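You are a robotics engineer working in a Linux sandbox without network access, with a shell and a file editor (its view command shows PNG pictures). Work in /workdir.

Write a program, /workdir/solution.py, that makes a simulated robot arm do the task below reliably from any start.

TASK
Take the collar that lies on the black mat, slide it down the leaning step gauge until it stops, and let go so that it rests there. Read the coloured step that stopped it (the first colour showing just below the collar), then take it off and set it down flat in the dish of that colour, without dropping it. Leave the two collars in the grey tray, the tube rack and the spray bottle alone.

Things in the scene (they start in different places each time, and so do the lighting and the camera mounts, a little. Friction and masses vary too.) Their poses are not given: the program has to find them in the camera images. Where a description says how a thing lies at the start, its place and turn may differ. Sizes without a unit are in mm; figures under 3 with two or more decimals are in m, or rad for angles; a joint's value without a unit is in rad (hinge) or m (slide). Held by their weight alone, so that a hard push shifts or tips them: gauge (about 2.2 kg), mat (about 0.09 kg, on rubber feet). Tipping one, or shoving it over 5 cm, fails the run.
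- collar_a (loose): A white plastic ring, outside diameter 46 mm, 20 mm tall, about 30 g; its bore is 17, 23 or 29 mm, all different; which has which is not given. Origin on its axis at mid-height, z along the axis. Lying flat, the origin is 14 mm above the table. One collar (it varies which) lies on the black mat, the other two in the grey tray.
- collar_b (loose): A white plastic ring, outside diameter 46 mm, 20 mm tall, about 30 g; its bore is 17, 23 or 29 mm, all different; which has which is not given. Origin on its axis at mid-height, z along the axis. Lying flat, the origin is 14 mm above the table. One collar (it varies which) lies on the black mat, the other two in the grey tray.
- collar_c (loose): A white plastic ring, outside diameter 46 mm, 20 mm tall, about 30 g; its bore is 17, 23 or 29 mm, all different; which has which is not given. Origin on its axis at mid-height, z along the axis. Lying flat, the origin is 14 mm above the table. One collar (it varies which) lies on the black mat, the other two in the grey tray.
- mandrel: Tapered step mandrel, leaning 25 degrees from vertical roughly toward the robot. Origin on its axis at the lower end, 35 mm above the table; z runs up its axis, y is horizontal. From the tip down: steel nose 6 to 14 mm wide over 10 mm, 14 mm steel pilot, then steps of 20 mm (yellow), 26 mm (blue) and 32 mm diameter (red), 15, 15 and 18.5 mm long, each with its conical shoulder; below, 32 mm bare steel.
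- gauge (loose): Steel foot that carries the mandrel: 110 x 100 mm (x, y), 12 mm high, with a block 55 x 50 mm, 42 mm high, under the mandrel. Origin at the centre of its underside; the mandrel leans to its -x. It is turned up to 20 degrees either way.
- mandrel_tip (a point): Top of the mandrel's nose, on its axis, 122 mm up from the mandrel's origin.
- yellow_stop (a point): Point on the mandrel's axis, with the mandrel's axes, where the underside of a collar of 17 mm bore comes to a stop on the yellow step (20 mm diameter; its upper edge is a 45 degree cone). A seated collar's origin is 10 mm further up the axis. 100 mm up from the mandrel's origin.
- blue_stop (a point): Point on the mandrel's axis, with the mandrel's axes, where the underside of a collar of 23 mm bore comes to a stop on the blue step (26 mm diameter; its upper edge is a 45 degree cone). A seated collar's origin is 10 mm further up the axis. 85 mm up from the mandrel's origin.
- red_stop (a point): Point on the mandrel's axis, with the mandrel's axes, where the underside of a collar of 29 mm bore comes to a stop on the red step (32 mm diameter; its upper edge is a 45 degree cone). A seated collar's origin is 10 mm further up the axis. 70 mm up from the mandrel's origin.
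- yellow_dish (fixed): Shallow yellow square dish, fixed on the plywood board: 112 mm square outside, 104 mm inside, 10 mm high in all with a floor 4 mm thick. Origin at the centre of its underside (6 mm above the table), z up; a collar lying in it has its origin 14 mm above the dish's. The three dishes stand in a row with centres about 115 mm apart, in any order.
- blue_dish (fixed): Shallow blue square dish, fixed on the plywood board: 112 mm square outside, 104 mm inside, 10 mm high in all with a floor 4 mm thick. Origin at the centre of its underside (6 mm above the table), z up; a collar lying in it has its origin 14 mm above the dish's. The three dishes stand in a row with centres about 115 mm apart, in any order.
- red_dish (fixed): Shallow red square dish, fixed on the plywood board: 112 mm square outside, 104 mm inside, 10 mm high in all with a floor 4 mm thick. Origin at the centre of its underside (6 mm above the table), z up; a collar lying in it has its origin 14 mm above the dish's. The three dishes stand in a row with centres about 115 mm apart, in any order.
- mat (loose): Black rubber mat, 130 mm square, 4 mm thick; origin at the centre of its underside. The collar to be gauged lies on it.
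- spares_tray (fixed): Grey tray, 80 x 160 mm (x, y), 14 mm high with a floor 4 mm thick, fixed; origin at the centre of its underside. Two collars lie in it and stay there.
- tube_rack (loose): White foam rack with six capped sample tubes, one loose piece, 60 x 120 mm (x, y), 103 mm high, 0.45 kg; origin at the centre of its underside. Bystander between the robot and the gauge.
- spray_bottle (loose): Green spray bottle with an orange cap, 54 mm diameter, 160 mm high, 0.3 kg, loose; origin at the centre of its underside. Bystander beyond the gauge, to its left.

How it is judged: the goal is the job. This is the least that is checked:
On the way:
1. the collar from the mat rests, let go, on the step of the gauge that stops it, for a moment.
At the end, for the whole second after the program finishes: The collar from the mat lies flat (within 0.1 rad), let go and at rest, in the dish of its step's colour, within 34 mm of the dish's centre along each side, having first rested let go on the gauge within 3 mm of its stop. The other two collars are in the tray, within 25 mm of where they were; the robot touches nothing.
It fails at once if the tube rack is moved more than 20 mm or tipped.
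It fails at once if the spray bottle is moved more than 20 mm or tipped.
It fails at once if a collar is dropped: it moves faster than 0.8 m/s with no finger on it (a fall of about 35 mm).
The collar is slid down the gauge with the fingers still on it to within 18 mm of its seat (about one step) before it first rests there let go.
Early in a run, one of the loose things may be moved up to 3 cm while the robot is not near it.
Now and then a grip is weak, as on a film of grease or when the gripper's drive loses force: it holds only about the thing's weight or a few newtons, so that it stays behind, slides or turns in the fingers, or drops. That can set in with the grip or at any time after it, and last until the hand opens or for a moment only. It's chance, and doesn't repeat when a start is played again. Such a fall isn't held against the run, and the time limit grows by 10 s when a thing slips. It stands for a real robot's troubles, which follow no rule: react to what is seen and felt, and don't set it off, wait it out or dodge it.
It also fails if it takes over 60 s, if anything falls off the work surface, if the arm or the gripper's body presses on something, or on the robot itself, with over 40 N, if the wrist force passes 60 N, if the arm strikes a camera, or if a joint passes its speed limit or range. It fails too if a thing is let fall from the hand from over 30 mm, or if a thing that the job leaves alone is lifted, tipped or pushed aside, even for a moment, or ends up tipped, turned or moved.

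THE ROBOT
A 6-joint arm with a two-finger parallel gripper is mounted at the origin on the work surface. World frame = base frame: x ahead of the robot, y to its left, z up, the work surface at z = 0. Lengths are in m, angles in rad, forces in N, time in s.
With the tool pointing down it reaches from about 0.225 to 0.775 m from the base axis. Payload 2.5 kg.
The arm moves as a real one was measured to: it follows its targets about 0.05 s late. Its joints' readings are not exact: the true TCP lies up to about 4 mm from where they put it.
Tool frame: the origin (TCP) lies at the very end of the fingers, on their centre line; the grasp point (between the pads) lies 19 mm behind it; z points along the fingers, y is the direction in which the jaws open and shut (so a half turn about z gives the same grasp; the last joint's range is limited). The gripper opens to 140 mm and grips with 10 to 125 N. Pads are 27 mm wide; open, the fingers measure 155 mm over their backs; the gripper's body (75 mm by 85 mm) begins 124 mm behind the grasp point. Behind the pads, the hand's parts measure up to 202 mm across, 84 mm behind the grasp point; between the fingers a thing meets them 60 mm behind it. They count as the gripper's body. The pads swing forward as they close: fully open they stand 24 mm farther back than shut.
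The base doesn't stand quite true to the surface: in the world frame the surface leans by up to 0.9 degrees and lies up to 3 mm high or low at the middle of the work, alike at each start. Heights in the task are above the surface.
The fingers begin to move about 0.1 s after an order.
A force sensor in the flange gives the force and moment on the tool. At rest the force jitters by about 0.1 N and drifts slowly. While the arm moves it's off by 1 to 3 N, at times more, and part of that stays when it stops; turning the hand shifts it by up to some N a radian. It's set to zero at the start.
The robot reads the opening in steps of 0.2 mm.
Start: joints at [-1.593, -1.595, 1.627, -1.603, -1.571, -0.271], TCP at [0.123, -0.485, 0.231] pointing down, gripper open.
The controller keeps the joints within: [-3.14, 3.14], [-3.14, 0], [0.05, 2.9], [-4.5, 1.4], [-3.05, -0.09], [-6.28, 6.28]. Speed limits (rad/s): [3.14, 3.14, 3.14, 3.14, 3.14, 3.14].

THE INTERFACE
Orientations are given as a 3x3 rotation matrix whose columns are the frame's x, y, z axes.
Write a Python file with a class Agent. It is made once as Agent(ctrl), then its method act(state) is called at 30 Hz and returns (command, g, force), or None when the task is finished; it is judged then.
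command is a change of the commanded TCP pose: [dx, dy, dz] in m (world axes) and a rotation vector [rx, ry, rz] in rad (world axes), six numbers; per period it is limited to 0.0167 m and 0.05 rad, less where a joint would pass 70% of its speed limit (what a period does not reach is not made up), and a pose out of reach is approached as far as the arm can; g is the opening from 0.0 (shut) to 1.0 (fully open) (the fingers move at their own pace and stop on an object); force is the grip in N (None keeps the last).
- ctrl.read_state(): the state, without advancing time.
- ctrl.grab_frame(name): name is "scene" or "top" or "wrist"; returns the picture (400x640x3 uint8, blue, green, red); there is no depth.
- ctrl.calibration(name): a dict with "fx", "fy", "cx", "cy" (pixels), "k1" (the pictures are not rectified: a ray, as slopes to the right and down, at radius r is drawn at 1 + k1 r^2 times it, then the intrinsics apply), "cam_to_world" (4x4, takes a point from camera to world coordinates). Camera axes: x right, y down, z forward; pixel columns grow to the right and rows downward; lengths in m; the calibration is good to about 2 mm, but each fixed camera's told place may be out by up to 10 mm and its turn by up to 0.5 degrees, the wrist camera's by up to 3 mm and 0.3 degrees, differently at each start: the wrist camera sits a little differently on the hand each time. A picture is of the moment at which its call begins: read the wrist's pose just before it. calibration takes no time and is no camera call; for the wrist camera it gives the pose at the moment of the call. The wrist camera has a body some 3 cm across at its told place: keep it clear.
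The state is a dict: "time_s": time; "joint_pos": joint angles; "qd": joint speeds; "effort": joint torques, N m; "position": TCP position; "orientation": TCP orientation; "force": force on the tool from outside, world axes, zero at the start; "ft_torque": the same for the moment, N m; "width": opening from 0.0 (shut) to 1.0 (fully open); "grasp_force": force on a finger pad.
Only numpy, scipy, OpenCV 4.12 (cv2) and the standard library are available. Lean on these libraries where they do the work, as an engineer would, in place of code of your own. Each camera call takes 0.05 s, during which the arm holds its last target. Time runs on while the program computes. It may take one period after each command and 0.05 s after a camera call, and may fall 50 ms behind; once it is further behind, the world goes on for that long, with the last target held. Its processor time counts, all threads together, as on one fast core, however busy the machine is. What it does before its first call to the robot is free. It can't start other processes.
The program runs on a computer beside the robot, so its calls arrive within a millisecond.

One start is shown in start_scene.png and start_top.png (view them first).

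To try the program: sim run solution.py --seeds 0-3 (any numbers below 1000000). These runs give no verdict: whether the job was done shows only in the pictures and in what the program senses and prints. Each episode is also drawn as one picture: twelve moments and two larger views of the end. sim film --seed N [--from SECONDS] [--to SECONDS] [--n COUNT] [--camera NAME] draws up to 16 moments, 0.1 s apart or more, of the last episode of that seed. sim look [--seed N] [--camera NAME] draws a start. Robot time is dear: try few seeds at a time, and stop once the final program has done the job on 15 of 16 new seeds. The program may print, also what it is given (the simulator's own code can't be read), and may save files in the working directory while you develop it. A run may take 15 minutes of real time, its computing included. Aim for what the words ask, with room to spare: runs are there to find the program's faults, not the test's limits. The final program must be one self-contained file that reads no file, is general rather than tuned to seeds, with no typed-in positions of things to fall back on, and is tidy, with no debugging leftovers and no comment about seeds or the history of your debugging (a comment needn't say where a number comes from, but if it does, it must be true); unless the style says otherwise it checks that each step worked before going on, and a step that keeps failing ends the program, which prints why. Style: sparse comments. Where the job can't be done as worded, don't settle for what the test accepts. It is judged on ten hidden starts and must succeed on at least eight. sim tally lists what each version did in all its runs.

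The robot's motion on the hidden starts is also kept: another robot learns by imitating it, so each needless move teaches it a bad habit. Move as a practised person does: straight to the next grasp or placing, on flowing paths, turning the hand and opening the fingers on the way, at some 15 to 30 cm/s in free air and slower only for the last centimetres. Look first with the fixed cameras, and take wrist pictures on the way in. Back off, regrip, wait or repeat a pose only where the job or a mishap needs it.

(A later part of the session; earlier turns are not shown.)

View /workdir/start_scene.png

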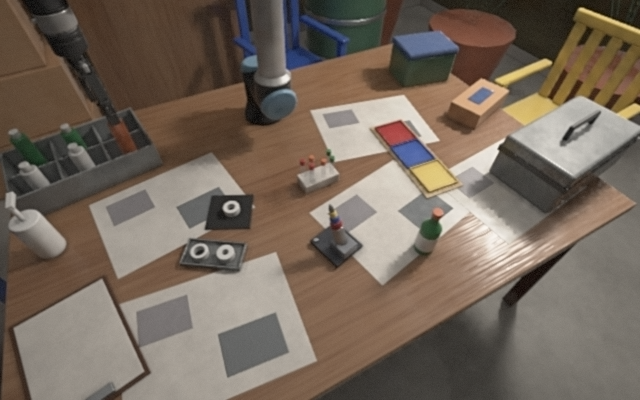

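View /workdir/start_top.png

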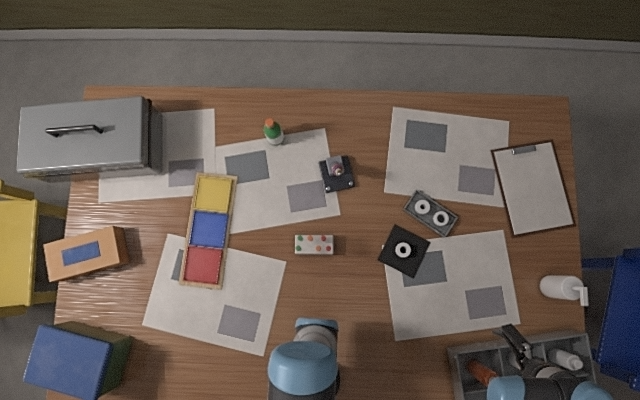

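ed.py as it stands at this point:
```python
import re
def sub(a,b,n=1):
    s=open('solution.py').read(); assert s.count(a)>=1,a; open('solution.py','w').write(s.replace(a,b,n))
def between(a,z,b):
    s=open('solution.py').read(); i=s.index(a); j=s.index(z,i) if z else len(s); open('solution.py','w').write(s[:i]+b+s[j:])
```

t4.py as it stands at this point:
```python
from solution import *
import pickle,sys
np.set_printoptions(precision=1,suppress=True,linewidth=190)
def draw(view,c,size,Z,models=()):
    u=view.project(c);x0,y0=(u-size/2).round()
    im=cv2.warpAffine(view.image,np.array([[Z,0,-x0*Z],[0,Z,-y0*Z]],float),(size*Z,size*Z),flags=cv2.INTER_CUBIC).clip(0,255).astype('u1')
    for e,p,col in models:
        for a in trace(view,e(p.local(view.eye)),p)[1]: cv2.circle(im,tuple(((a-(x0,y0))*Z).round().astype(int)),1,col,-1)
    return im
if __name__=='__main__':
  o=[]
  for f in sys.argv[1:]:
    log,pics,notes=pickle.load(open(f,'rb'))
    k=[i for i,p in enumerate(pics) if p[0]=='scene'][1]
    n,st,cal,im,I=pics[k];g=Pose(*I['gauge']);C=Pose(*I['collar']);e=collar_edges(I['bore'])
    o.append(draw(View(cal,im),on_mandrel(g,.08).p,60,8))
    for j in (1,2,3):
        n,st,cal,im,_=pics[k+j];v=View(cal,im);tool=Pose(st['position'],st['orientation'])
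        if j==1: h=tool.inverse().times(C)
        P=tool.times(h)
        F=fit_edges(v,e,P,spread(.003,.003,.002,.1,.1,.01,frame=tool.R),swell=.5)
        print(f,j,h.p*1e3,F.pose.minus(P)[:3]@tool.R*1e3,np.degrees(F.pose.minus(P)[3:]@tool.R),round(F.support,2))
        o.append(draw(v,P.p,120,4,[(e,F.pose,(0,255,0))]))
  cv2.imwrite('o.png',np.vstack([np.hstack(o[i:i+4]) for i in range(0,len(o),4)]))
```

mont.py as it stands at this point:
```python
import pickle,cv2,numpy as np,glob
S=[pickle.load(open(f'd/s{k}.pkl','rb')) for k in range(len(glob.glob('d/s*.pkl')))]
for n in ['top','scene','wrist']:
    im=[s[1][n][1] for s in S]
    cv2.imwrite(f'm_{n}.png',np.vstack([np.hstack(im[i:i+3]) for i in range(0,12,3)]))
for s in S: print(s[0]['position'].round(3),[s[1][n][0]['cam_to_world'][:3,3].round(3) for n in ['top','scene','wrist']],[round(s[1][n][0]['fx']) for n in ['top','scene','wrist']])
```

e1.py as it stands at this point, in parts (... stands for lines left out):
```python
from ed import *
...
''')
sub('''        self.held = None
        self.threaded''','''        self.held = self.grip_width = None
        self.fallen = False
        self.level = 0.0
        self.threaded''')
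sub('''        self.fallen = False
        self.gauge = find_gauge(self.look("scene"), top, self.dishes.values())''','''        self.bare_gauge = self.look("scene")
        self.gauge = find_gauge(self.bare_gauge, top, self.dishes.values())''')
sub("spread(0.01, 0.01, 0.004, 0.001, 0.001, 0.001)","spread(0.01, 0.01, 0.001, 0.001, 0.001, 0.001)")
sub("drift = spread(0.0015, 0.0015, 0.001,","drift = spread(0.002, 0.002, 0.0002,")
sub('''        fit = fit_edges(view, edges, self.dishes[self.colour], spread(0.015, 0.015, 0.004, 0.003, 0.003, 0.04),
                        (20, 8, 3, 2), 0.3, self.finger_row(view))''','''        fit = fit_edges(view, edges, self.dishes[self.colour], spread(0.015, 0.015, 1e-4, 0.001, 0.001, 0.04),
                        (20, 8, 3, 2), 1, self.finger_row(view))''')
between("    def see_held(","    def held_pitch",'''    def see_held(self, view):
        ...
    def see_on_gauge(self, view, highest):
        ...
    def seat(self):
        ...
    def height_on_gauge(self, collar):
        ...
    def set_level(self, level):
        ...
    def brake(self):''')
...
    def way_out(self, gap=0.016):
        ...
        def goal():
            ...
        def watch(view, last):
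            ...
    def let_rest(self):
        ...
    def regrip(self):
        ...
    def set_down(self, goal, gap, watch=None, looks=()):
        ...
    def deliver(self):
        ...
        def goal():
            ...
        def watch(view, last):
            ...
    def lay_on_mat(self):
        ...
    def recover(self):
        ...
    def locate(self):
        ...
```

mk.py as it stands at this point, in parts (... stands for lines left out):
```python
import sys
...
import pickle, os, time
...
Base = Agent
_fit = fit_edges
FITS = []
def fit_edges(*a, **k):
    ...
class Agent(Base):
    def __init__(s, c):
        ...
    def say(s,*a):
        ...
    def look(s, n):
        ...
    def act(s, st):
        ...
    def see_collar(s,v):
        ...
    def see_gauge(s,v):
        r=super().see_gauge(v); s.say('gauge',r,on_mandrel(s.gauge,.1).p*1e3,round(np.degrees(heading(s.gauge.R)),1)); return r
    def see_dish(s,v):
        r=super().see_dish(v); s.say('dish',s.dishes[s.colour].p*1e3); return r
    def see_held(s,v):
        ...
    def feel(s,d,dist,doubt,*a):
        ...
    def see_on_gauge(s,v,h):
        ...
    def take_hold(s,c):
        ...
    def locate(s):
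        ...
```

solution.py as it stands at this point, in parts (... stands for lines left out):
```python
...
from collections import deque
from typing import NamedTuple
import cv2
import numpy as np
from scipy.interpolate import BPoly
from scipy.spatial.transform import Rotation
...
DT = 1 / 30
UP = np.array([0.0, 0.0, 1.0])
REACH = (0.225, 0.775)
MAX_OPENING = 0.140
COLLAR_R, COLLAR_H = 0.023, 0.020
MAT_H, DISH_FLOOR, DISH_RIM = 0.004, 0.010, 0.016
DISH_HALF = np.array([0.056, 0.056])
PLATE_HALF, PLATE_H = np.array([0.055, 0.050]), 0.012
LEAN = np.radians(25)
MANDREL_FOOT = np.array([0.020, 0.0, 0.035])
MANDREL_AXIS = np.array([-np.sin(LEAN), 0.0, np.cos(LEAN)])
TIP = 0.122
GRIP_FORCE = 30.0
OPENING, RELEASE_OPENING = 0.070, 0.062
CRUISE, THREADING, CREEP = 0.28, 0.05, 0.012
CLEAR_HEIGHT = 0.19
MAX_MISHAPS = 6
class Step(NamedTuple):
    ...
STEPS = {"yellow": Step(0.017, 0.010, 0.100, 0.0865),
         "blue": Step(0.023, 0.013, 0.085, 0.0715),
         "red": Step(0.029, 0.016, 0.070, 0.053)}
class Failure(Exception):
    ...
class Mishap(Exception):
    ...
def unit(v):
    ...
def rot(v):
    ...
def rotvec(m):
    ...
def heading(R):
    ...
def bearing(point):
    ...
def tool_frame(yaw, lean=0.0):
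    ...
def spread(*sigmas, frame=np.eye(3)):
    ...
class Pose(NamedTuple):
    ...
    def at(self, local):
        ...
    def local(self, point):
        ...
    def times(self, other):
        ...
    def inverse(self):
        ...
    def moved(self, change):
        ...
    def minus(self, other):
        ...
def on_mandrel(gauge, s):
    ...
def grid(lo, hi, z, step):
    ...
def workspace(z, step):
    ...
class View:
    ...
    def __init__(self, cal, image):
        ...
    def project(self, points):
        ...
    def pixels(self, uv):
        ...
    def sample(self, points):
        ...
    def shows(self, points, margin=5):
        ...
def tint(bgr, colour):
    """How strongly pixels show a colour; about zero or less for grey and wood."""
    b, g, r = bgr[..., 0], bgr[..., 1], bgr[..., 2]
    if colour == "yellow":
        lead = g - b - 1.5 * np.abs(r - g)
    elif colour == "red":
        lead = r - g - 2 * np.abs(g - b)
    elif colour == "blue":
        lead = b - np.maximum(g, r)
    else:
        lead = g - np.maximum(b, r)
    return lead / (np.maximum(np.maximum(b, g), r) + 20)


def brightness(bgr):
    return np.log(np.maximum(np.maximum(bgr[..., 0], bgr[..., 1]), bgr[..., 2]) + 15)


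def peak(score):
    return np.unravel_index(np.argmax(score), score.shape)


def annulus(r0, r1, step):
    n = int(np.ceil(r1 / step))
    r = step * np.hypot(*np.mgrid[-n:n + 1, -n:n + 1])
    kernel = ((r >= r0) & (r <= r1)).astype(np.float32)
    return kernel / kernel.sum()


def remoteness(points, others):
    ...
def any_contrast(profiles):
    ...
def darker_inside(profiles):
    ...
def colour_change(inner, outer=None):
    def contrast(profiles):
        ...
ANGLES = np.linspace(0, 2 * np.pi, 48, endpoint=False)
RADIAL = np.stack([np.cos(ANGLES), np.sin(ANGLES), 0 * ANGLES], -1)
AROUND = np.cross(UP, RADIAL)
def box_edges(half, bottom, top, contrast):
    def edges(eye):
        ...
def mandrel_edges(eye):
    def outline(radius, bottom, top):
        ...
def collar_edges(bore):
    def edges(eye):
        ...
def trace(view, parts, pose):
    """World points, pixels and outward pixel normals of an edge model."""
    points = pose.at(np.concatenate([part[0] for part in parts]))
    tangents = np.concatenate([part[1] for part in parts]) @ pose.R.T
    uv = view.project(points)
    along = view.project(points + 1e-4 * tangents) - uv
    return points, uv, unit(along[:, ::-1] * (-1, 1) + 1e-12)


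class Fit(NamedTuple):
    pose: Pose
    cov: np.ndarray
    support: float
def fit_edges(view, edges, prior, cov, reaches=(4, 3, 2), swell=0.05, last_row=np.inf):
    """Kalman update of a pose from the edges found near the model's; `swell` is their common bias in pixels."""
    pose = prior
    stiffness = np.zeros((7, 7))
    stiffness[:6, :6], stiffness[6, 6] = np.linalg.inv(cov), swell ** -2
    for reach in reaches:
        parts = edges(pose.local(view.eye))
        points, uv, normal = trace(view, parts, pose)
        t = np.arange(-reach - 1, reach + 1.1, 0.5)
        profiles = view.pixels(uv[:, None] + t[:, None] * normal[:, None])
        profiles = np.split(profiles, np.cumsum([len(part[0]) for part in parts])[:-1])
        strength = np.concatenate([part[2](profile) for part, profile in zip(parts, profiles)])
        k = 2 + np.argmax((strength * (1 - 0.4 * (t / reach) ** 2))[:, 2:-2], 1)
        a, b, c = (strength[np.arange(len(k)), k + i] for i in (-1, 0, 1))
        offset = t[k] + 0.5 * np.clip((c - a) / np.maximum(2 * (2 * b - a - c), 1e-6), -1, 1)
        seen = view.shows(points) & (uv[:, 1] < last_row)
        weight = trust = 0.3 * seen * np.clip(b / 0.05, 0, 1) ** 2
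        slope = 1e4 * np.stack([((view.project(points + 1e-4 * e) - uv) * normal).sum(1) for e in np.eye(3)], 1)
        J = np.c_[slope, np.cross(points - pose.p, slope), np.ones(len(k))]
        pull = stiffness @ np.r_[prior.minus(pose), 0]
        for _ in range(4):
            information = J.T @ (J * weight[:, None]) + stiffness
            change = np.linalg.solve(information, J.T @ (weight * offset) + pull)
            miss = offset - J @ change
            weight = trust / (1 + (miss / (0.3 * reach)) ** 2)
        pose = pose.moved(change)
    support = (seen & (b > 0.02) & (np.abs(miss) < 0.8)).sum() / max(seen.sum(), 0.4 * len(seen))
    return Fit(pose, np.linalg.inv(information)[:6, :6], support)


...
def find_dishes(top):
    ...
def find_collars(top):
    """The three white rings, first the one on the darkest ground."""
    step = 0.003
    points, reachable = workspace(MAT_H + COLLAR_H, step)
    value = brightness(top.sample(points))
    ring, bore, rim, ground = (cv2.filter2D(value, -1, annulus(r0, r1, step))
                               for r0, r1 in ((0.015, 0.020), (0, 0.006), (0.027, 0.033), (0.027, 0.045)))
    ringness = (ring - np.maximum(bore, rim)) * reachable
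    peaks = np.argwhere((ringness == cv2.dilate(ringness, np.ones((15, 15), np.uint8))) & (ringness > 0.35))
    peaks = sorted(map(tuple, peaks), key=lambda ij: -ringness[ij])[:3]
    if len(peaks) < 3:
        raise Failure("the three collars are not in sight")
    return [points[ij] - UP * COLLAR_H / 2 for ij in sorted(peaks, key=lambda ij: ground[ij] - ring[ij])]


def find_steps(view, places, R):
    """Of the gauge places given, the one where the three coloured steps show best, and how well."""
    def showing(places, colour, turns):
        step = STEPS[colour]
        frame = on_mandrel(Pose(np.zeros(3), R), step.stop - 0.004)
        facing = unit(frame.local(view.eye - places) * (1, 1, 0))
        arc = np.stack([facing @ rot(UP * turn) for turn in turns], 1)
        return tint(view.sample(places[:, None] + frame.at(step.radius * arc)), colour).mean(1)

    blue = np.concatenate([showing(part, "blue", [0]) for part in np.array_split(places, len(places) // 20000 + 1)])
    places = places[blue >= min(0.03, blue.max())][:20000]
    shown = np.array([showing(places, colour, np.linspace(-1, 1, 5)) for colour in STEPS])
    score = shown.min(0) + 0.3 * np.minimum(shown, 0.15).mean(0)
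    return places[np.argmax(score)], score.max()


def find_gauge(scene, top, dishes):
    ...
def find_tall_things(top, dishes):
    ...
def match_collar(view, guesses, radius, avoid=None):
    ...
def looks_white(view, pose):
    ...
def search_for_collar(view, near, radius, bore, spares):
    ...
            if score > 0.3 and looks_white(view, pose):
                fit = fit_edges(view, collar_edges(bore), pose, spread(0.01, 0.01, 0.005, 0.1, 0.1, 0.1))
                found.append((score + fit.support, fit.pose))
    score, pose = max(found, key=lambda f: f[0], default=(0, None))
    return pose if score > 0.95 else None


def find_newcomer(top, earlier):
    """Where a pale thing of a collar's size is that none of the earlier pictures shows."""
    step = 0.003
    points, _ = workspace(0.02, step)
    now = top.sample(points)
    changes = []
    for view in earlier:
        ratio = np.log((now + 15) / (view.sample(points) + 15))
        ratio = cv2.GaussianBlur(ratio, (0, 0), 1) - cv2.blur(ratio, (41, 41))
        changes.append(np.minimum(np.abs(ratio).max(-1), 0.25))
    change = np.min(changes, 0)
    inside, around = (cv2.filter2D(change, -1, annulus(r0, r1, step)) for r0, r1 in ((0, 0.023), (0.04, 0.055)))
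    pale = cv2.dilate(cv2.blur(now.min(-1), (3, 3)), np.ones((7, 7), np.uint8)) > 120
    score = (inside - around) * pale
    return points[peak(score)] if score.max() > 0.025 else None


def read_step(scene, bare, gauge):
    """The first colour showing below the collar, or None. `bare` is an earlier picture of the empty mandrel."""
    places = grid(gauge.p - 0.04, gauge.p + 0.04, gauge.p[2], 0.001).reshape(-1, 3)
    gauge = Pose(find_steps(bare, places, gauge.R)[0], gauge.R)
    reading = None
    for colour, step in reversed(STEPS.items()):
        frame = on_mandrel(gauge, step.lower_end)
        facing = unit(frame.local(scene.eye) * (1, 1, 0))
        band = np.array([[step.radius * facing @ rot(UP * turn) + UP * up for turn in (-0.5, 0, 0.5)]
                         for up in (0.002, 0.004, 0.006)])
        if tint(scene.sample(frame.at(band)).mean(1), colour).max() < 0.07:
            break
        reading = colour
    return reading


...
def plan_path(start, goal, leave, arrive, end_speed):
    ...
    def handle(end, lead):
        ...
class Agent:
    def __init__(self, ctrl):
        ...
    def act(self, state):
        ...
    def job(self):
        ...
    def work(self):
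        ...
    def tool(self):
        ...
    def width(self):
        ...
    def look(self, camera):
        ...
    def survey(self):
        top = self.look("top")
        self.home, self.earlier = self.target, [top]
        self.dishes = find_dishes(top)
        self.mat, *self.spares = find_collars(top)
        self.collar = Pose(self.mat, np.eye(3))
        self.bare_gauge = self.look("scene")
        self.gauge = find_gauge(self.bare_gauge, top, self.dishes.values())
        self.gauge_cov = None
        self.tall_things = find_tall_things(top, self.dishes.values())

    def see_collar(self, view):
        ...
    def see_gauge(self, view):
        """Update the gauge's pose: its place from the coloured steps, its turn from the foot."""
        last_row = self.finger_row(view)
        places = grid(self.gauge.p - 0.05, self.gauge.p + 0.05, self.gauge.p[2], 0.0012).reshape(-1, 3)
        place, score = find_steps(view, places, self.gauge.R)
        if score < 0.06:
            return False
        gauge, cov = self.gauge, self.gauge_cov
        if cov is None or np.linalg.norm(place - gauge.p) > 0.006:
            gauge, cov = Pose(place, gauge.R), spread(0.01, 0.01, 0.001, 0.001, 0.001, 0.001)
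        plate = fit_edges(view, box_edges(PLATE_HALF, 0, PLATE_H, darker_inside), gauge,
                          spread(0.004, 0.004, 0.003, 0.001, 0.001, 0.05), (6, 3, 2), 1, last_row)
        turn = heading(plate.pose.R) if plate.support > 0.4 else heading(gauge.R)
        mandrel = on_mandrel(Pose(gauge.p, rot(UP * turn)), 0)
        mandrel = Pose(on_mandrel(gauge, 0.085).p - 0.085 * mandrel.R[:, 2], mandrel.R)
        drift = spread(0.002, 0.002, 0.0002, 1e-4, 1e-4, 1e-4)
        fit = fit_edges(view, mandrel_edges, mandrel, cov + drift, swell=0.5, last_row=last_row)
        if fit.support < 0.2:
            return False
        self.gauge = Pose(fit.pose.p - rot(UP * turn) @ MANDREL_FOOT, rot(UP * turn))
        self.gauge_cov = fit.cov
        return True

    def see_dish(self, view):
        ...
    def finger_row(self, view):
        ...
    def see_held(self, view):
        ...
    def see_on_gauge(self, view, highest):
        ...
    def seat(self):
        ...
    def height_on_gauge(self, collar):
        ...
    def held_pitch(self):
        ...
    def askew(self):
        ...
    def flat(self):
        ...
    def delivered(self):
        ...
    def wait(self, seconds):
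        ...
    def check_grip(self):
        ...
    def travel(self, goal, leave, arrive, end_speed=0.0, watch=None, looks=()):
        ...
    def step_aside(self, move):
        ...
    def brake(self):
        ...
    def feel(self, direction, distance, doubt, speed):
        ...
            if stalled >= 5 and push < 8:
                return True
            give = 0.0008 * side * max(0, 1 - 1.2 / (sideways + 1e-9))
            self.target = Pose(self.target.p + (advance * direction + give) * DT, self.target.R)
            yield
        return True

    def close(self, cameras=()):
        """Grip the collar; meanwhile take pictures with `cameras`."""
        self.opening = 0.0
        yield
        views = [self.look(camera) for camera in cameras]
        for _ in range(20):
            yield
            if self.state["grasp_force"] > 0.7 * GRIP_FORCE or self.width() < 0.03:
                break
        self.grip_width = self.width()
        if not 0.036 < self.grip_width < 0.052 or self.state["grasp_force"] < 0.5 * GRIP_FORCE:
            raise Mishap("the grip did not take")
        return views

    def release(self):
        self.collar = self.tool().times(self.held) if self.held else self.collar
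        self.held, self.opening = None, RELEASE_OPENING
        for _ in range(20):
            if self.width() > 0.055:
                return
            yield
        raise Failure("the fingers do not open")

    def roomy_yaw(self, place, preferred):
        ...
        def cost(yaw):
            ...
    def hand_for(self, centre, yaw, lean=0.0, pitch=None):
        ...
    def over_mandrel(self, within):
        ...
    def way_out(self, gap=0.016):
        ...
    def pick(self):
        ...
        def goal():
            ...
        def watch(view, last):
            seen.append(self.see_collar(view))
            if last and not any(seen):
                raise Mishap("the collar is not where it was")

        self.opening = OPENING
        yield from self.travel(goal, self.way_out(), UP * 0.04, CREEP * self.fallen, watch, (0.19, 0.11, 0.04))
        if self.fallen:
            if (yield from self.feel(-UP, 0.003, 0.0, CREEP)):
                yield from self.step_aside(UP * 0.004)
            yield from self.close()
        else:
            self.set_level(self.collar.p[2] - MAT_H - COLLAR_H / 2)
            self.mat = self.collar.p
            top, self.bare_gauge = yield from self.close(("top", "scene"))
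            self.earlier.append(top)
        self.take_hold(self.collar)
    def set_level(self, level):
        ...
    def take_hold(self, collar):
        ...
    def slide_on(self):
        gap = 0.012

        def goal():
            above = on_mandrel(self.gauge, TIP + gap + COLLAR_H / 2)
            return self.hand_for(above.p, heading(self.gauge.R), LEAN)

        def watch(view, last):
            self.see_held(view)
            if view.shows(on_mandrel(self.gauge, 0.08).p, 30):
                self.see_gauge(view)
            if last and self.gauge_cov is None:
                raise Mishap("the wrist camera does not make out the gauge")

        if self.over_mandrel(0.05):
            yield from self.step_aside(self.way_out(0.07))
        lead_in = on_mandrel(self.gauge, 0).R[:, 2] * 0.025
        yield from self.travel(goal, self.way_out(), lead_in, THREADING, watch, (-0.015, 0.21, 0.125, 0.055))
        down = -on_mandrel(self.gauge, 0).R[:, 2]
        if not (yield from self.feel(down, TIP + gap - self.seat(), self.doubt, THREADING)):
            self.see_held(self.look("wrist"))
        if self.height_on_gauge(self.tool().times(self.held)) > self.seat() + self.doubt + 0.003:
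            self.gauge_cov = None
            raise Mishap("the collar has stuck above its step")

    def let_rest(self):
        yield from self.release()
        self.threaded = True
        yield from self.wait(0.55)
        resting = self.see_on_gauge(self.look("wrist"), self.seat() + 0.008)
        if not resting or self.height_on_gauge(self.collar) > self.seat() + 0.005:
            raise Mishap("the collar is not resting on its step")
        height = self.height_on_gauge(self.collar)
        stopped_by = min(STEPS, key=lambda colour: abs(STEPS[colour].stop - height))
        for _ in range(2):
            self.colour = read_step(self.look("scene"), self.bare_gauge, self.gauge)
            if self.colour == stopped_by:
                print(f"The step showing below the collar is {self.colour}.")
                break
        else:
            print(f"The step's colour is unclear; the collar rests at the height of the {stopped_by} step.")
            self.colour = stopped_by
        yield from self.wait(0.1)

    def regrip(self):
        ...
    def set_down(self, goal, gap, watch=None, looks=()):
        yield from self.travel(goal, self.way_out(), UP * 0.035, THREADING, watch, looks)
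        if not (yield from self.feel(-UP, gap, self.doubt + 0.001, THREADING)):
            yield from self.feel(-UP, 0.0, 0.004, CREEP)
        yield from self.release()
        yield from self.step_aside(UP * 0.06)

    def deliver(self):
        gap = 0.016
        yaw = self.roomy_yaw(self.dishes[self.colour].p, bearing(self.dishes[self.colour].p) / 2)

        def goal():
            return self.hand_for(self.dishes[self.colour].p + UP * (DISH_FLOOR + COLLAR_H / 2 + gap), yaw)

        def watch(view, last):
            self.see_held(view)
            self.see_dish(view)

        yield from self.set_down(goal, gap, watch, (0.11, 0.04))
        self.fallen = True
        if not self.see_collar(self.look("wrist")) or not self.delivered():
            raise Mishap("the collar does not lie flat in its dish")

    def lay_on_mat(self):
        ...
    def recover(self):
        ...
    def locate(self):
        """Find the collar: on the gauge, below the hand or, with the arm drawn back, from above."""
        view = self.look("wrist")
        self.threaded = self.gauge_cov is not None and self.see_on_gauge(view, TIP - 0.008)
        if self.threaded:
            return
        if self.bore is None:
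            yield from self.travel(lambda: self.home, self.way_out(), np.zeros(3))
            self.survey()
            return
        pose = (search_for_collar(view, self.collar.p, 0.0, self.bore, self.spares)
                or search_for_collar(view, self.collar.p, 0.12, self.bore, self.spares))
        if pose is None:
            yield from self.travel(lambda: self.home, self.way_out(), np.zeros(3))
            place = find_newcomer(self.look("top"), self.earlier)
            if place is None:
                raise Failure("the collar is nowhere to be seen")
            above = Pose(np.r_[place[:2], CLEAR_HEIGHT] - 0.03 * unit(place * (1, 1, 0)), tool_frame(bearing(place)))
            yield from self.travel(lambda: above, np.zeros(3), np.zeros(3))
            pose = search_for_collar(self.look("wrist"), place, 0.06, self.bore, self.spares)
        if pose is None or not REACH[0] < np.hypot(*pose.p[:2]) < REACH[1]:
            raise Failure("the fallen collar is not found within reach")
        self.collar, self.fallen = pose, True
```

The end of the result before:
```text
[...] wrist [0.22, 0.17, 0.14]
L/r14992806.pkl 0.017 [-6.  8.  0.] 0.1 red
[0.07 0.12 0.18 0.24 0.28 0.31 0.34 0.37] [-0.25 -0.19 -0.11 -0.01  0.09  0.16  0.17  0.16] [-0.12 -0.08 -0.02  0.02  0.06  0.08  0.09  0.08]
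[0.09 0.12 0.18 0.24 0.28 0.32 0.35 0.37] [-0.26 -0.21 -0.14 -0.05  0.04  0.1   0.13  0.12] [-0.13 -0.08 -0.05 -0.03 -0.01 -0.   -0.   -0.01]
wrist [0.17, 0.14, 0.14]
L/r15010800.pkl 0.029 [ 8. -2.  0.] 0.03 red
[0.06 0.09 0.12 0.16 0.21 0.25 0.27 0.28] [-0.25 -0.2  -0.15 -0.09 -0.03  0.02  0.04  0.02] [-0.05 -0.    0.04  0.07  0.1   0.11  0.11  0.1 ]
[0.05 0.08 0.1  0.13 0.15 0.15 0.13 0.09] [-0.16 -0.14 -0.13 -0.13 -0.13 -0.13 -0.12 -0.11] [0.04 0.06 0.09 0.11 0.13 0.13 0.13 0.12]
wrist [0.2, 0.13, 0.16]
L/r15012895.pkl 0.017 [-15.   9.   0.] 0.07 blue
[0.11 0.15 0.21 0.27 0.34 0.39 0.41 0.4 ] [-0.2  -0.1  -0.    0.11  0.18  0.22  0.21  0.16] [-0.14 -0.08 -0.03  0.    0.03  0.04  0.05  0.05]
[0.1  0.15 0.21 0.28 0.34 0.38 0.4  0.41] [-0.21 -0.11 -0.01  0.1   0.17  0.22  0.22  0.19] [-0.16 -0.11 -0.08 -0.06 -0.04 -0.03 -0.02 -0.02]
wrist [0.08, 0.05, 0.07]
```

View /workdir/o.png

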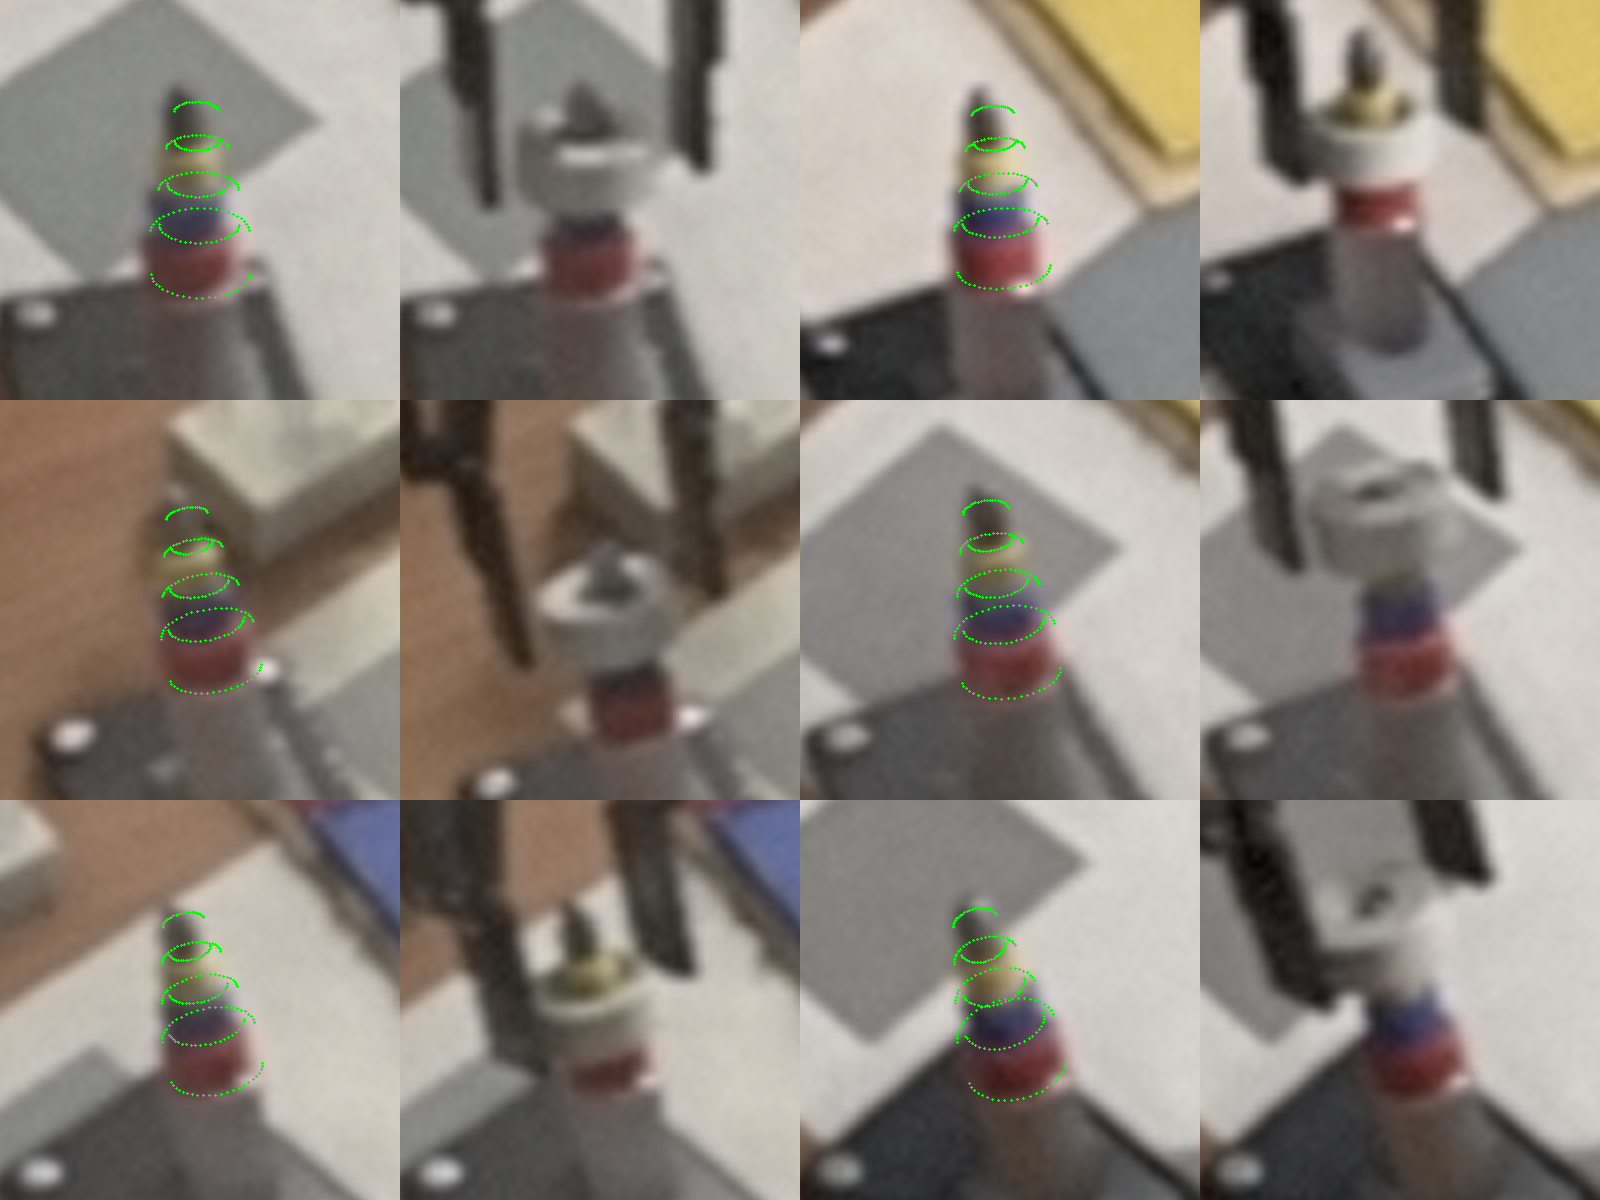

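```bash
cd /workdir; cat > e2.py <<'E'
from ed import *
sub("lead = g - b - 1.5 * np.abs(r - g)","lead = g - b - 1.2 * np.abs(r - g)")
sub("lead = b - np.maximum(g, r)","lead = b - g - 0.3 * np.maximum(r - b, 0)")
E
python3 e2.py; cat > t6.py <<'E'
from t4 import *
import glob
np.set_printoptions(precision=0,suppress=True,linewidth=220)
R=[]
for f in sorted(glob.glob('L/r*.pkl')):
    log,pics,notes=pickle.load(open(f,'rb'))
    S=[p for p in pics if p[0]=='scene']
    sc=View(*S[-1][2:4]);g=Pose(*S[-1][4]['gauge'])
    frame=on_mandrel(g,0);facing=unit(frame.local(sc.eye)*(1,1,0));side=np.cross(UP,facing)
    step=.001
    s,w=np.meshgrid(np.arange(.01,.135,step),np.arange(-.055,.055,step),indexing='ij')
    strip=sc.sample(frame.at(.015*facing+s[...,None]*UP+w[...,None]*side))
    red=np.maximum(tint(strip,'red'),0)
    k=np.zeros((20,56),'f4');k[10:,16:40]=1/240;k[:10,16:40]=-1/240;k[10:,:8]=k[10:,48:]=-.5/160
    m=cv2.matchTemplate(red,k,cv2.TM_CCORR)[:66];i,j=peak(m);i+=10;j+=28
    prof=strip[i:i+48:2,j-6:j+7].mean(1)
    R.append((S[-1][4]['bore'],f,m.max(),i,j,100*tint(prof,'blue'),100*tint(prof,'yellow'),prof[:,1]))
for r in sorted(R,key=lambda r:r[0]): print(*r[:5]);print('  b',r[5]);print('  y',r[6]);print('  g',r[7])
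np.set_printoptions(precision=3)
starts=[pickle.load(open(f'd/s{k}.pkl','rb'))[1] for k in range(12)]
for d in starts:
    top=View(*d['top']);sc=View(*d['scene']);D=find_dishes(top).values()
    points, reachable = workspace(0.0, 0.003);pl=points[reachable];pl=pl[remoteness(pl,[x.p for x in D])>.1]
    p,s=find_steps(sc,pl,np.eye(3));p2,s2=find_steps(sc,pl[remoteness(pl,[p])>.04],np.eye(3));print(p,round(s,3),p2,round(s2,3))
E
python3 t6.py
```

```text
0.017 L/r14800660.pkl 0.24755648 38 56
  b [-11. -13. -14. -14. -14. -12.  -9.  -5.   1.   8.  17.  24.  26.  26.  25.  21.  16.   9.   2.  -4.  -9. -12. -12. -11.]
  y [-33. -42. -48. -53. -55. -56. -56. -56. -55. -54. -52. -47. -38. -30. -26. -26. -22. -14.  -5.   2.   6.   8.   9.   8.]
  g [109.  93.  83.  78.  76.  78.  80.  81.  82.  81.  80.  80.  80.  81.  83.  84.  89. 101. 120. 140. 157. 172. 187. 198.]
0.017 L/r14807918.pkl 0.24805868 59 61
  b [-14. -15. -16. -15. -13.  -9.  -5.   0.   8.  19.  26.  27.  27.  25.  20.  14.   6.  -2.  -9. -13. -13. -11. -10.  -8.]
  y [-36. -44. -49. -52. -52. -50. -48. -47. -48. -50. -44. -35. -28. -26. -23. -15.  -7.  -2.   2.   4.   5.   4.   3.   2.]
  g [ 53.  45.  43.  41.  45.  53.  59.  60.  55.  48.  44.  46.  48.  51.  57.  62.  67.  73.  80.  86.  97. 111. 119. 120.]
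0.017 L/r14992806.pkl 0.200683 54 58
  b [-13. -14. -15. -15. -14. -13. -10.  -6.  -2.   4.  12.  20.  20.  19.  17.  13.   8.   2.  -5.  -9. -11. -11. -10.  -9.]
  y [-31. -36. -40. -44. -46. -47. -45. -42. -41. -44. -45. -42. -33. -27. -21. -16. -11.  -7.  -3.  -1.   1.   1.   1.   1.]
  g [ 58.  54.  53.  51.  50.  53.  60.  70.  70.  58.  48.  46.  50.  52.  55.  57.  57.  64.  73.  76.  81.  91.  99. 100.]
0.017 L/r15012895.pkl 0.2400166 64 58
  b [-14. -15. -16. -15. -14. -10.  -6.  -1.   6.  15.  23.  26.  26.  25.  23.  19.  13.   6.   0.  -5.  -7.  -8.  -8.  -8.]
  y [-37. -44. -49. -52. -53. -52. -49. -48. -48. -49. -46. -40. -33. -28. -23. -19. -15. -11.  -7.  -4.  -2.  -1.  -1.  -1.]
  g [ 52.  42.  40.  39.  40.  46.  52.  54.  53.  50.  49.  47.  49.  53.  54.  58.  66.  77.  89.  99. 109. 118. 122. 121.]
0.023 L/r14799268.pkl 0.16662638 54 56
  b [-12. -14. -15. -15. -14. -12.  -9.  -6.  -3.   1.   4.   6.   5.   2.  -0.  -2.  -4.  -5.  -6.  -7.  -8.  -7.  -7.  -6.]
  y [-26. -33. -36. -38. -39. -38. -37. -35. -34. -32. -28. -24. -17. -10.  -5.  -3.  -1.  -0.   0.   1.   2.   2.   2.   2.]
  g [ 66.  58.  54.  54.  55.  58.  62.  62.  56.  54.  51.  49.  56.  74.  96. 109. 114. 113. 111. 110. 110. 113. 133. 159.]
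0.023 L/r14799688.pkl 0.20216322 47 55
  b [-11. -13. -14. -15. -14. -13. -10.  -7.  -4.   0.   4.   7.   7.   4.   1.  -1.  -4.  -6.  -7.  -8.  -9.  -9.  -7.  -6.]
  y [-35. -42. -47. -50. -53. -53. -51. -48. -45. -45. -45. -38. -25. -12.  -5.  -1.   2.   3.   4.   5.   5.   5.   5.   3.]
  g [ 54.  46.  42.  40.  39.  42.  46.  51.  53.  46.  36.  34.  45.  69.  95. 108. 111. 109. 107. 104. 101. 107. 127. 158.]
0.023 L/r14997501.pkl 0.14878121 64 54
  b [-10. -12. -13. -14. -14. -12. -10.  -8.  -5.  -2.   1.   2.   2.   1.  -1.  -3.  -4.  -6.  -7.  -7.  -7.  -7.  -6.  -5.]
  y [-25. -32. -35. -37. -37. -37. -36. -33. -32. -30. -26. -20. -14.  -8.  -3.  -1.   0.   2.   2.   2.   2.   2.   2.   1.]
  g [ 68.  57.  53.  52.  52.  55.  59.  61.  58.  52.  49.  50.  54.  68.  89. 104. 106. 107. 106. 104. 101. 107. 129. 163.]
0.023 L/r15001257.pkl 0.13032424 48 58
  b [-13. -15. -15. -15. -14. -13. -12.  -9.  -7.  -4.  -2.  -0.  -1.  -2.  -3.  -4.  -6.  -7.  -8.  -8.  -8.  -8.  -7.  -7.]
  y [-22. -27. -30. -32. -33. -31. -29. -29. -28. -25. -21. -17. -11.  -6.  -3.  -2.  -0.   1.   1.   1.   1.   1.   1.   1.]
  g [ 64.  54.  51.  50.  51.  52.  54.  51.  46.  44.  42.  44.  51.  69.  90. 103. 105. 104. 103. 103. 103. 106. 115. 123.]
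0.029 L/r14995042.pkl 0.16445112 53 52
  b [ -8. -11. -13. -14. -15. -14. -12.  -9.  -7.  -6.  -5.  -5.  -5.  -5.  -6.  -7.  -9. -11. -16. -23. -28. -30. -30. -29.]
  y [-29. -36. -43. -47. -48. -43. -34. -22. -13.  -9.  -5.  -2.  -1.   1.   1.   2.   3.   4.   6.   9.  12.  12.  12.  11.]
  g [101.  84.  69.  61.  55.  62.  81. 119. 156. 170. 175. 173. 171. 169. 168. 171. 177. 175. 155. 135. 127. 133. 144. 152.]
0.029 L/r15010800.pkl 0.10460233 35 54
  b [ -8. -10. -12. -14. -15. -15. -15. -13. -12. -11. -11. -11. -12. -12. -13. -12. -12. -11. -13. -17. -23. -29. -31. -31.]
  y [-16. -21. -26. -29. -29. -27. -21. -15. -10.  -7.  -4.  -1.  -0.   1.   3.   3.   3.   4.   5.   7.  11.  14.  16.  16.]
  g [ 83.  68.  57.  50.  47.  49.  59.  76.  90.  96.  98.  99.  97.  94.  94. 103. 126. 151. 157. 135. 108.  94.  96. 106.]
[0.568 0.007 0.   ] 0.105 [0.472 0.172 0.   ] -0.153
[ 0.616 -0.002  0.   ] 0.1 [0.658 0.31  0.   ] -0.068
[0.661 0.01  0.   ] 0.125 [0.43  0.148 0.   ] -0.173
[ 0.619 -0.08   0.   ] 0.163 [ 0.655 -0.143  0.   ] -0.037
[0.559 0.076 0.   ] 0.205 [0.406 0.643 0.   ] -0.083
[0.655 0.136 0.   ] 0.124 [0.679 0.052 0.   ] -0.012
[ 0.565 -0.071  0.   ] 0.097 [0.403 0.127 0.   ] -0.161
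[0.604 0.067 0.   ] 0.116 [0.418 0.631 0.   ] -0.079
[0.682 0.019 0.   ] 0.119 [0.484 0.103 0.   ] -0.126
[ 0.679 -0.005  0.   ] 0.107 [ 0.763 -0.062  0.   ] -0.018
[ 0.565 -0.107  0.   ] 0.212 [ 0.619 -0.173  0.   ] -0.04
[0.634 0.061 0.   ] 0.117 [0.691 0.349 0.   ] -0.141
```

```bash
cd /workdir; cat > e3.py <<'E'
from ed import *
between("def read_step(","# Motion",'''def read_step(scene, gauge):
    """The first colour below the collar, read up the mandrel from the red step's lower edge; or None."""
    frame = on_mandrel(gauge, 0)
    facing = unit(frame.local(scene.eye) * (1, 1, 0))
    up, across = np.mgrid[10:135, -55:55][..., None] / 1000
    strip = scene.sample(frame.at(0.015 * facing + up * UP + across * np.cross(UP, facing)))
    red_edge = np.zeros((20, 56), np.float32)
    red_edge[10:, 16:40], red_edge[:10, 16:40] = 1 / 240, -1 / 240
    red_edge[10:, :8] = red_edge[10:, 48:] = -1 / 320
    match = cv2.matchTemplate(np.maximum(tint(strip, "red"), 0), red_edge, cv2.TM_CCORR)[:80]
    if match.max() < 0.05:
        return None
    i, j = np.add(peak(match), (10, 28))
    red, low_blue, high_blue = (strip[i + mm - 2:i + mm + 3, j - 6:j + 7].mean((0, 1)) for mm in (7, 21, 28))
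    if low_blue[1] > 1.5 * red[1]:
        return "red"
    # Yellow is only a shadowed sliver under the collar; it shows when the whole blue step does.
    return "yellow" if tint(high_blue, "blue") > 0.08 else "blue"


''')
sub('''        self.bare_gauge = self.look("scene")
        self.gauge = find_gauge(self.bare_gauge, top, self.dishes.values())
        self.gauge_cov = None''','''        self.gauge = find_gauge(self.look("scene"), top, self.dishes.values())
        self.gauge_seen = False''')
sub("self.bare_gauge, self.gauge)","self.gauge)")
sub('''            top, self.bare_gauge = yield from self.close(("top", "scene"))
            self.earlier.append(top)
''','''            self.opening = 0.0
            yield
            self.earlier.append(self.look("top"))
        yield from self.close()
''')
sub('''                yield from self.step_aside(UP * 0.004)
            yield from self.close()
''','''                yield from self.step_aside(UP * 0.004)
''')
between("    def close(","        for _ in range(20)",'''    def close(self):
        self.opening = 0.0
''')
sub("        return views\n","")
between("        last_row = self.finger_row(view)","    def see_dish",'''        places = grid(self.gauge.p - 0.05, self.gauge.p + 0.05, self.level, 0.0012).reshape(-1, 3)
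        place, score = find_steps(view, places, self.gauge.R)
        if score < 0.03:
            return
        last_row = self.finger_row(view)
        gauge = Pose(place, self.gauge.R)
        plate = fit_edges(view, box_edges(PLATE_HALF, 0, PLATE_H, darker_inside), gauge,
                          spread(0.004, 0.004, 0.003, 0.001, 0.001, 0.05), (6, 3, 2), 1, last_row)
        R = rot(UP * heading(plate.pose.R)) if plate.support > 0.35 else gauge.R
        middle = STEPS["blue"].stop
        gauge = Pose(on_mandrel(gauge, middle).p - R @ (MANDREL_FOOT + middle * MANDREL_AXIS), R)
        fit = fit_edges(view, mandrel_edges, on_mandrel(gauge, 0), spread(0.005, 0.005, 1e-4, 1e-4, 1e-4, 1e-4),
                        swell=0.5, last_row=last_row)
        if fit.support > 0.2:
            self.gauge, self.gauge_seen = Pose(fit.pose.p - R @ MANDREL_FOOT, R), True

''')
sub("if last and self.gauge_cov is None:","if last and not self.gauge_seen:")
sub("self.gauge_cov = None\n            raise","raise")
sub("self.gauge_cov is not None and","self.gauge_seen and")
sub('''    cov: np.ndarray
''','')
sub("Fit(pose, np.linalg.inv(information)[:6, :6], support)","Fit(pose, support)")
sub('"""Kalman update of a pose from the edges found near the model\'s; `swell` is their common bias in pixels."""','"""Refine a pose from the edges found near the model\'s; `swell` is their likely common bias in pixels."""')
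sub("def find_newcomer(","def find_newcomers(")
sub('"""Where a pale thing of a collar\'s size is that none of the earlier pictures shows."""','"""Places, best first, of pale things of a collar\'s size that none of the earlier pictures shows."""')
sub('''    return points[peak(score)] if score.max() > 0.025 else None
''','''    return [points[ij] for ij in peaks(score, 0.025, 41)[:3]]
''')
sub('''def annulus(''','''def peaks(score, least, size):
    found = np.argwhere((score == cv2.dilate(score, np.ones((size, size), np.uint8))) & (score > least))
    return sorted(map(tuple, found), key=lambda ij: -score[ij])


def annulus(''')
between("    ringness = (ring","def find_steps",'''    rings = peaks((ring - np.maximum(bore, rim)) * reachable, 0.3, 15)[:3]
    if not rings:
        raise Failure("no collar is in sight")
    return [points[ij] - UP * COLLAR_H / 2 for ij in sorted(rings, key=lambda ij: ground[ij] - ring[ij])]


''')
sub('''    if not rings:
        raise Failure("no collar is in sight")''','''    if len(rings) < 2:
        raise Failure("the collars are not in sight")''')
between("            place = find_newcomer(","        if pose is None or not",'''            for place in find_newcomers(self.look("top"), self.earlier):
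                above = Pose(np.r_[place[:2], CLEAR_HEIGHT], tool_frame(bearing(place)))
                yield from self.travel(lambda: above, np.zeros(3), np.zeros(3))
                pose = search_for_collar(self.look("wrist"), place, 0.06, self.bore, self.spares)
                if pose:
                    break
''')
sub("self.feel(-UP, gap, self.doubt + 0.001, THREADING)","self.feel(-UP, gap - 0.003, self.doubt, THREADING)")
sub('''        gap = 0.016
''','''        gap = 0.018
''')
E
python3 e3.py; python3 - <<'E'
from solution import *
import glob,pickle
for f in sorted(glob.glob('L/r*.pkl')):
    S=[p for p in pickle.load(open(f,'rb'))[1] if p[0]=='scene']
    print(S[-1][4]['bore'],read_step(View(*S[-1][2:4]),Pose(*S[-1][4]['gauge'])),end='; ')
E
python3 mk.py; sim run dev.py --seeds 10-17 > out.txt; grep -vE " (held|dish|collar True) " out.txt; grep "The collar" out.txt | wc -l
```

```text
0.023 blue; 0.023 blue; 0.017 yellow; 0.017 yellow; 0.017 yellow; 0.029 red; 0.023 blue; 0.023 blue; 0.029 red; 0.017 yellow; seed 10: ran (13.35 s)
  peaks (forces smoothed over 0.04 s; joint_speed as a share of its limit): {'wrist_N': 6.75, 'joint_speed': 0.24}
  printed:
    The step showing below the collar is blue.
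    The collar lies in the blue dish.
    L/r15134974.pkl cpu [ 23.6  24.2  29.5 124.3]
    3.27 hold [-0.  -2.1 -3.8] -0.0 [0.73]
    4.13 gauge None [616.1  36.6 122.9] -13.8 [0.64, 0.36]
    4.52 gauge None [616.2  36.8 122.9] -14.2 [0.73, 0.32]
    4.87 gauge None [616.2  37.  122.9] -14.2 [0.7, 0.5]
    6.85 FEEL True over 0.9 side [0. 0. 0.] peak [1.3 1.3 5.6] t 1.5 []
    7.55 ongauge True -0.5 [ 0.2  0.1 94.5] [0.78]
    7.95 hold [ 0.2 -2.4 -4.1] 3.4 [0.63]
    11.17 FEEL True over 0.1 side [-0.1  0.   0. ] peak [3.7 1.2 8.7] t 0.8 []
seed 11: ran (12.72 s)
  peaks (forces smoothed over 0.04 s; joint_speed as a share of its limit): {'wrist_N': 7.86, 'joint_speed': 0.23}
  printed:
    The step showing below the collar is blue.
    The collar lies in the blue dish.
    L/r15136593.pkl cpu [ 20.1  21.3  28.4 125.7]
    2.77 hold [-0.7  0.9 -2. ] -0.1 [0.83]
    3.63 gauge None [537.1 -72.2 119.1] -19.6 [0.44, 0.37]
    4.02 gauge None [537.2 -72.9 119.1] -19.9 [0.47, 0.26]
    4.37 gauge None [536.8 -74.5 119.1] -19.5 [0.57, 0.45]
    6.35 FEEL True over 0.4 side [0.  0.2 0. ] peak [1.8 2.8 6.1] t 1.5 []
    7.05 ongauge True -0.4 [-0.1 -0.5 94.6] [0.73]
    7.45 hold [-0.9  0.7 -1.9] 2.9 [0.5]
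    10.53 FEEL True over 0.3 side [-0.  0.  0.] peak [ 2.6  0.9 11. ] t 0.8 []
seed 12: ran (12.94 s, 0.12 s of it while the program computed)
  peaks (forces smoothed over 0.04 s; joint_speed as a share of its limit): {'wrist_N': 8.71, 'joint_speed': 0.39}
  printed:
    The step showing below the collar is yellow.
    The collar lies in the yellow dish.
    L/r15135093.pkl cpu [ 20.6  29.7 100.8 157. ]
    2.93 hold [-0.3 -0.6 -4.4] -0.0 [0.84]
    4.10 gauge None [616.1  44.7 124.4] -12.8 [0.57, 0.34]
    4.48 HELD CHANGED [ 0.1 -0.7 -3.3] -8.7 [0.42, 0.59, 0.61]
    4.48 gauge None [615.9  44.4 124.4] -13.4 [0.7, 0.33]
    4.96 gauge None [616.2  45.2 124.4] -13.6 [0.57, 0.46]
    6.67 FEEL True over -1.9 side [-0.1  0.1 -0. ] peak [1.7 1.9 7.4] t 1.3 []
    7.38 ongauge True 0.6 [ -2.   -0.9 110.6] [0.66]
    7.78 hold [-1.9 -0.8 -2.1] -5.9 [0.6]
    10.76 FEEL True over 0.2 side [-0.  0. -0.] peak [1.3 1.3 8.2] t 0.8 []
seed 13: ran (13.15 s)
  peaks (forces smoothed over 0.04 s; joint_speed as a share of its limit): {'wrist_N': 9.45, 'joint_speed': 0.2}
  printed:
    The step showing below the collar is yellow.
    The collar lies in the yellow dish.
    L/r15134998.pkl cpu [ 20.3  20.3  26.2 113. ]
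    2.97 hold [-0.3  1.5 -3.3] -0.1 [0.9]
    4.50 gauge None [665.2  45.4 121.7] -10.1 [0.64, 0.33]
    4.88 gauge None [666.   45.5 121.7] -10.4 [0.65, 0.33]
    5.20 gauge None [665.7  45.  121.7] -10.2 [0.64, 0.58]
    6.78 FEEL True over -1.1 side [-0.2  0.1 -0. ] peak [2.1 2.1 9.1] t 1.1 []
    7.48 ongauge True 0.5 [ -2.    0.3 110.5] [0.79]
    7.88 hold [-2.2  1.1 -2.7] 3.5 [0.67]
    10.97 FEEL True over -1.2 side [-0.  0.  0.] peak [ 4.1  1.6 13.2] t 0.7 []
seed 14: ran (13.78 s)
  peaks (forces smoothed over 0.04 s; joint_speed as a share of its limit): {'wrist_N': 7.97, 'joint_speed': 0.26}
  printed:
    The step showing below the collar is red.
    The collar lies in the red dish.
    L/r15154730.pkl cpu [ 20.4  20.6  33.2 111.6]
    2.97 hold [-0.3  0.3 -2.9] -0.1 [0.79]
    4.33 gauge None [597.9  68.8 120.6] 14.5 [0.72, 0.32]
    4.72 gauge None [597.7  67.8 120.6] 14.0 [0.75, 0.38]
    5.07 gauge None [598.2  66.9 120.6] 14.0 [0.59, 0.62]
    7.15 FEEL True over -1.7 side [-0.2 -0.  -0. ] peak [2.8 1.6 9.2] t 1.6 []
    7.85 ongauge True 1.0 [-2.2  0.1 81. ] [0.7]
    8.25 hold [-2.4  0.6 -2.1] 3.1 [0.5]
    11.60 FEEL True over -0.4 side [-0.1  0.   0. ] peak [ 2.9  0.9 10.2] t 0.8 []
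seed 15: ran (13.98 s)
  peaks (forces smoothed over 0.04 s; joint_speed as a share of its limit): {'wrist_N': 9.22, 'joint_speed': 0.31}
  printed:
    The step showing below the collar is red.
    The collar lies in the red dish.
    L/r15161230.pkl cpu [ 22.2  22.8  32.3 116.6]
    1.98 collar False [ 491.  -247.4   11.9] 0.029 [0.43]
    3.00 hold [-1.2 -3.5 -2.8] -0.1 [0.66]
    4.43 gauge None [639.5 146.8 120.7] -18.0 [0.32, 0.28]
    4.85 gauge None [638.8 144.8 120.7] -18.9 [0.4, 0.43]
    5.17 gauge None [638.2 142.3 120.7] -18.6 [0.52, 0.49]
    7.62 FEEL True over -0.0 side [-0.   0.7  0. ] peak [1.3 7.6 8. ] t 2.0 []
    8.32 ongauge True 1.3 [-1.6 -1.8 81.3] [0.65]
    8.72 hold [-2.5 -2.9 -4. ] 2.3 [0.54]
    11.80 FEEL True over 4.4 side [-0.1  0.   0. ] peak [ 4.5  2.  10.5] t 1.1 []
seed 16: ran (13.35 s)
  peaks (forces smoothed over 0.04 s; joint_speed as a share of its limit): {'wrist_N': 10.38, 'joint_speed': 0.22}
  printed:
    The step showing below the collar is red.
    The collar lies in the red dish.
    L/r15155001.pkl cpu [ 18.2  21.6  28.9 107.5]
    2.37 hold [-0.1 -0.7 -3.5] -0.1 [0.76]
    3.63 gauge None [565.5 -96.8 121.9] -6.2 [0.47, 0.36]
    4.02 gauge None [565.4 -97.  121.9] -6.8 [0.54, 0.34]
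    4.37 gauge None [565.1 -97.7 121.9] -7.2 [0.53, 0.51]
    6.65 FEEL True over 0.8 side [-0.1 -0.1 -0. ] peak [2.2 2.4 8. ] t 1.8 []
    7.35 ongauge True 0.3 [-1.7  0.3 80.3] [0.72]
    7.75 hold [-1.8 -0.6 -4.5] 2.6 [0.61]
    11.17 FEEL True over -2.4 side [-0.1 -0.   0. ] peak [ 3.2  1.  13.9] t 0.6 []
seed 17: ran (14.98 s)
  peaks (forces smoothed over 0.04 s; joint_speed as a share of its limit): {'wrist_N': 9.26, 'joint_speed': 0.2}
  printed:
    The step showing below the collar is yellow.
    7.9 s: the collar has slipped from the grip.
    The collar lies in the yellow dish.
    L/r15179792.pkl cpu [ 19.   19.9  24.8 108.7]
    2.83 hold [-0.2 -0.8 -3.6] -0.1 [0.84]
    4.10 gauge None [645.3  -9.1 122.8] -5.7 [0.74, 0.37]
    4.48 gauge None [644.4  -8.9 122.8] -5.9 [0.7, 0.3]
    4.83 gauge None [643.7  -9.8 122.8] -6.0 [0.59, 0.54]
    6.42 FEEL True over -0.5 side [-0. -0. -0.] peak [1.2 2.5 5.8] t 1.1 []
    7.12 ongauge True 0.4 [ -1.2   0.2 110.4] [0.75]
    7.52 hold [-1.5 -0.6 -3.4] 3.0 [0.66]
    8.80 ongauge True 3.5 [  0.    0.1 113.5] [0.79]
    8.80 located True [638.1  -9.1 135.1] [-0.5  0.   0.9] []
    9.75 hold [ 0.  -0.  -3.9] 3.9 [0.56]
    12.80 FEEL True over -3.6 side [-0.1  0.   0. ] peak [ 4.1  1.  14.5] t 0.5 []
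seed 10 drawn, picture: /workdir/pics/film_33_10.png
seed 11 drawn, picture: /workdir/pics/film_33_11.png
seed 12 drawn, picture: /workdir/pics/film_33_12.png
seed 13 drawn, picture: /workdir/pics/film_33_13.png
seed 14 drawn, picture: /workdir/pics/film_33_14.png
seed 15 drawn, picture: /workdir/pics/film_33_15.png
seed 16 drawn, picture: /workdir/pics/film_33_16.png
seed 17 drawn, picture: /workdir/pics/film_33_17.png
8 run
8
```

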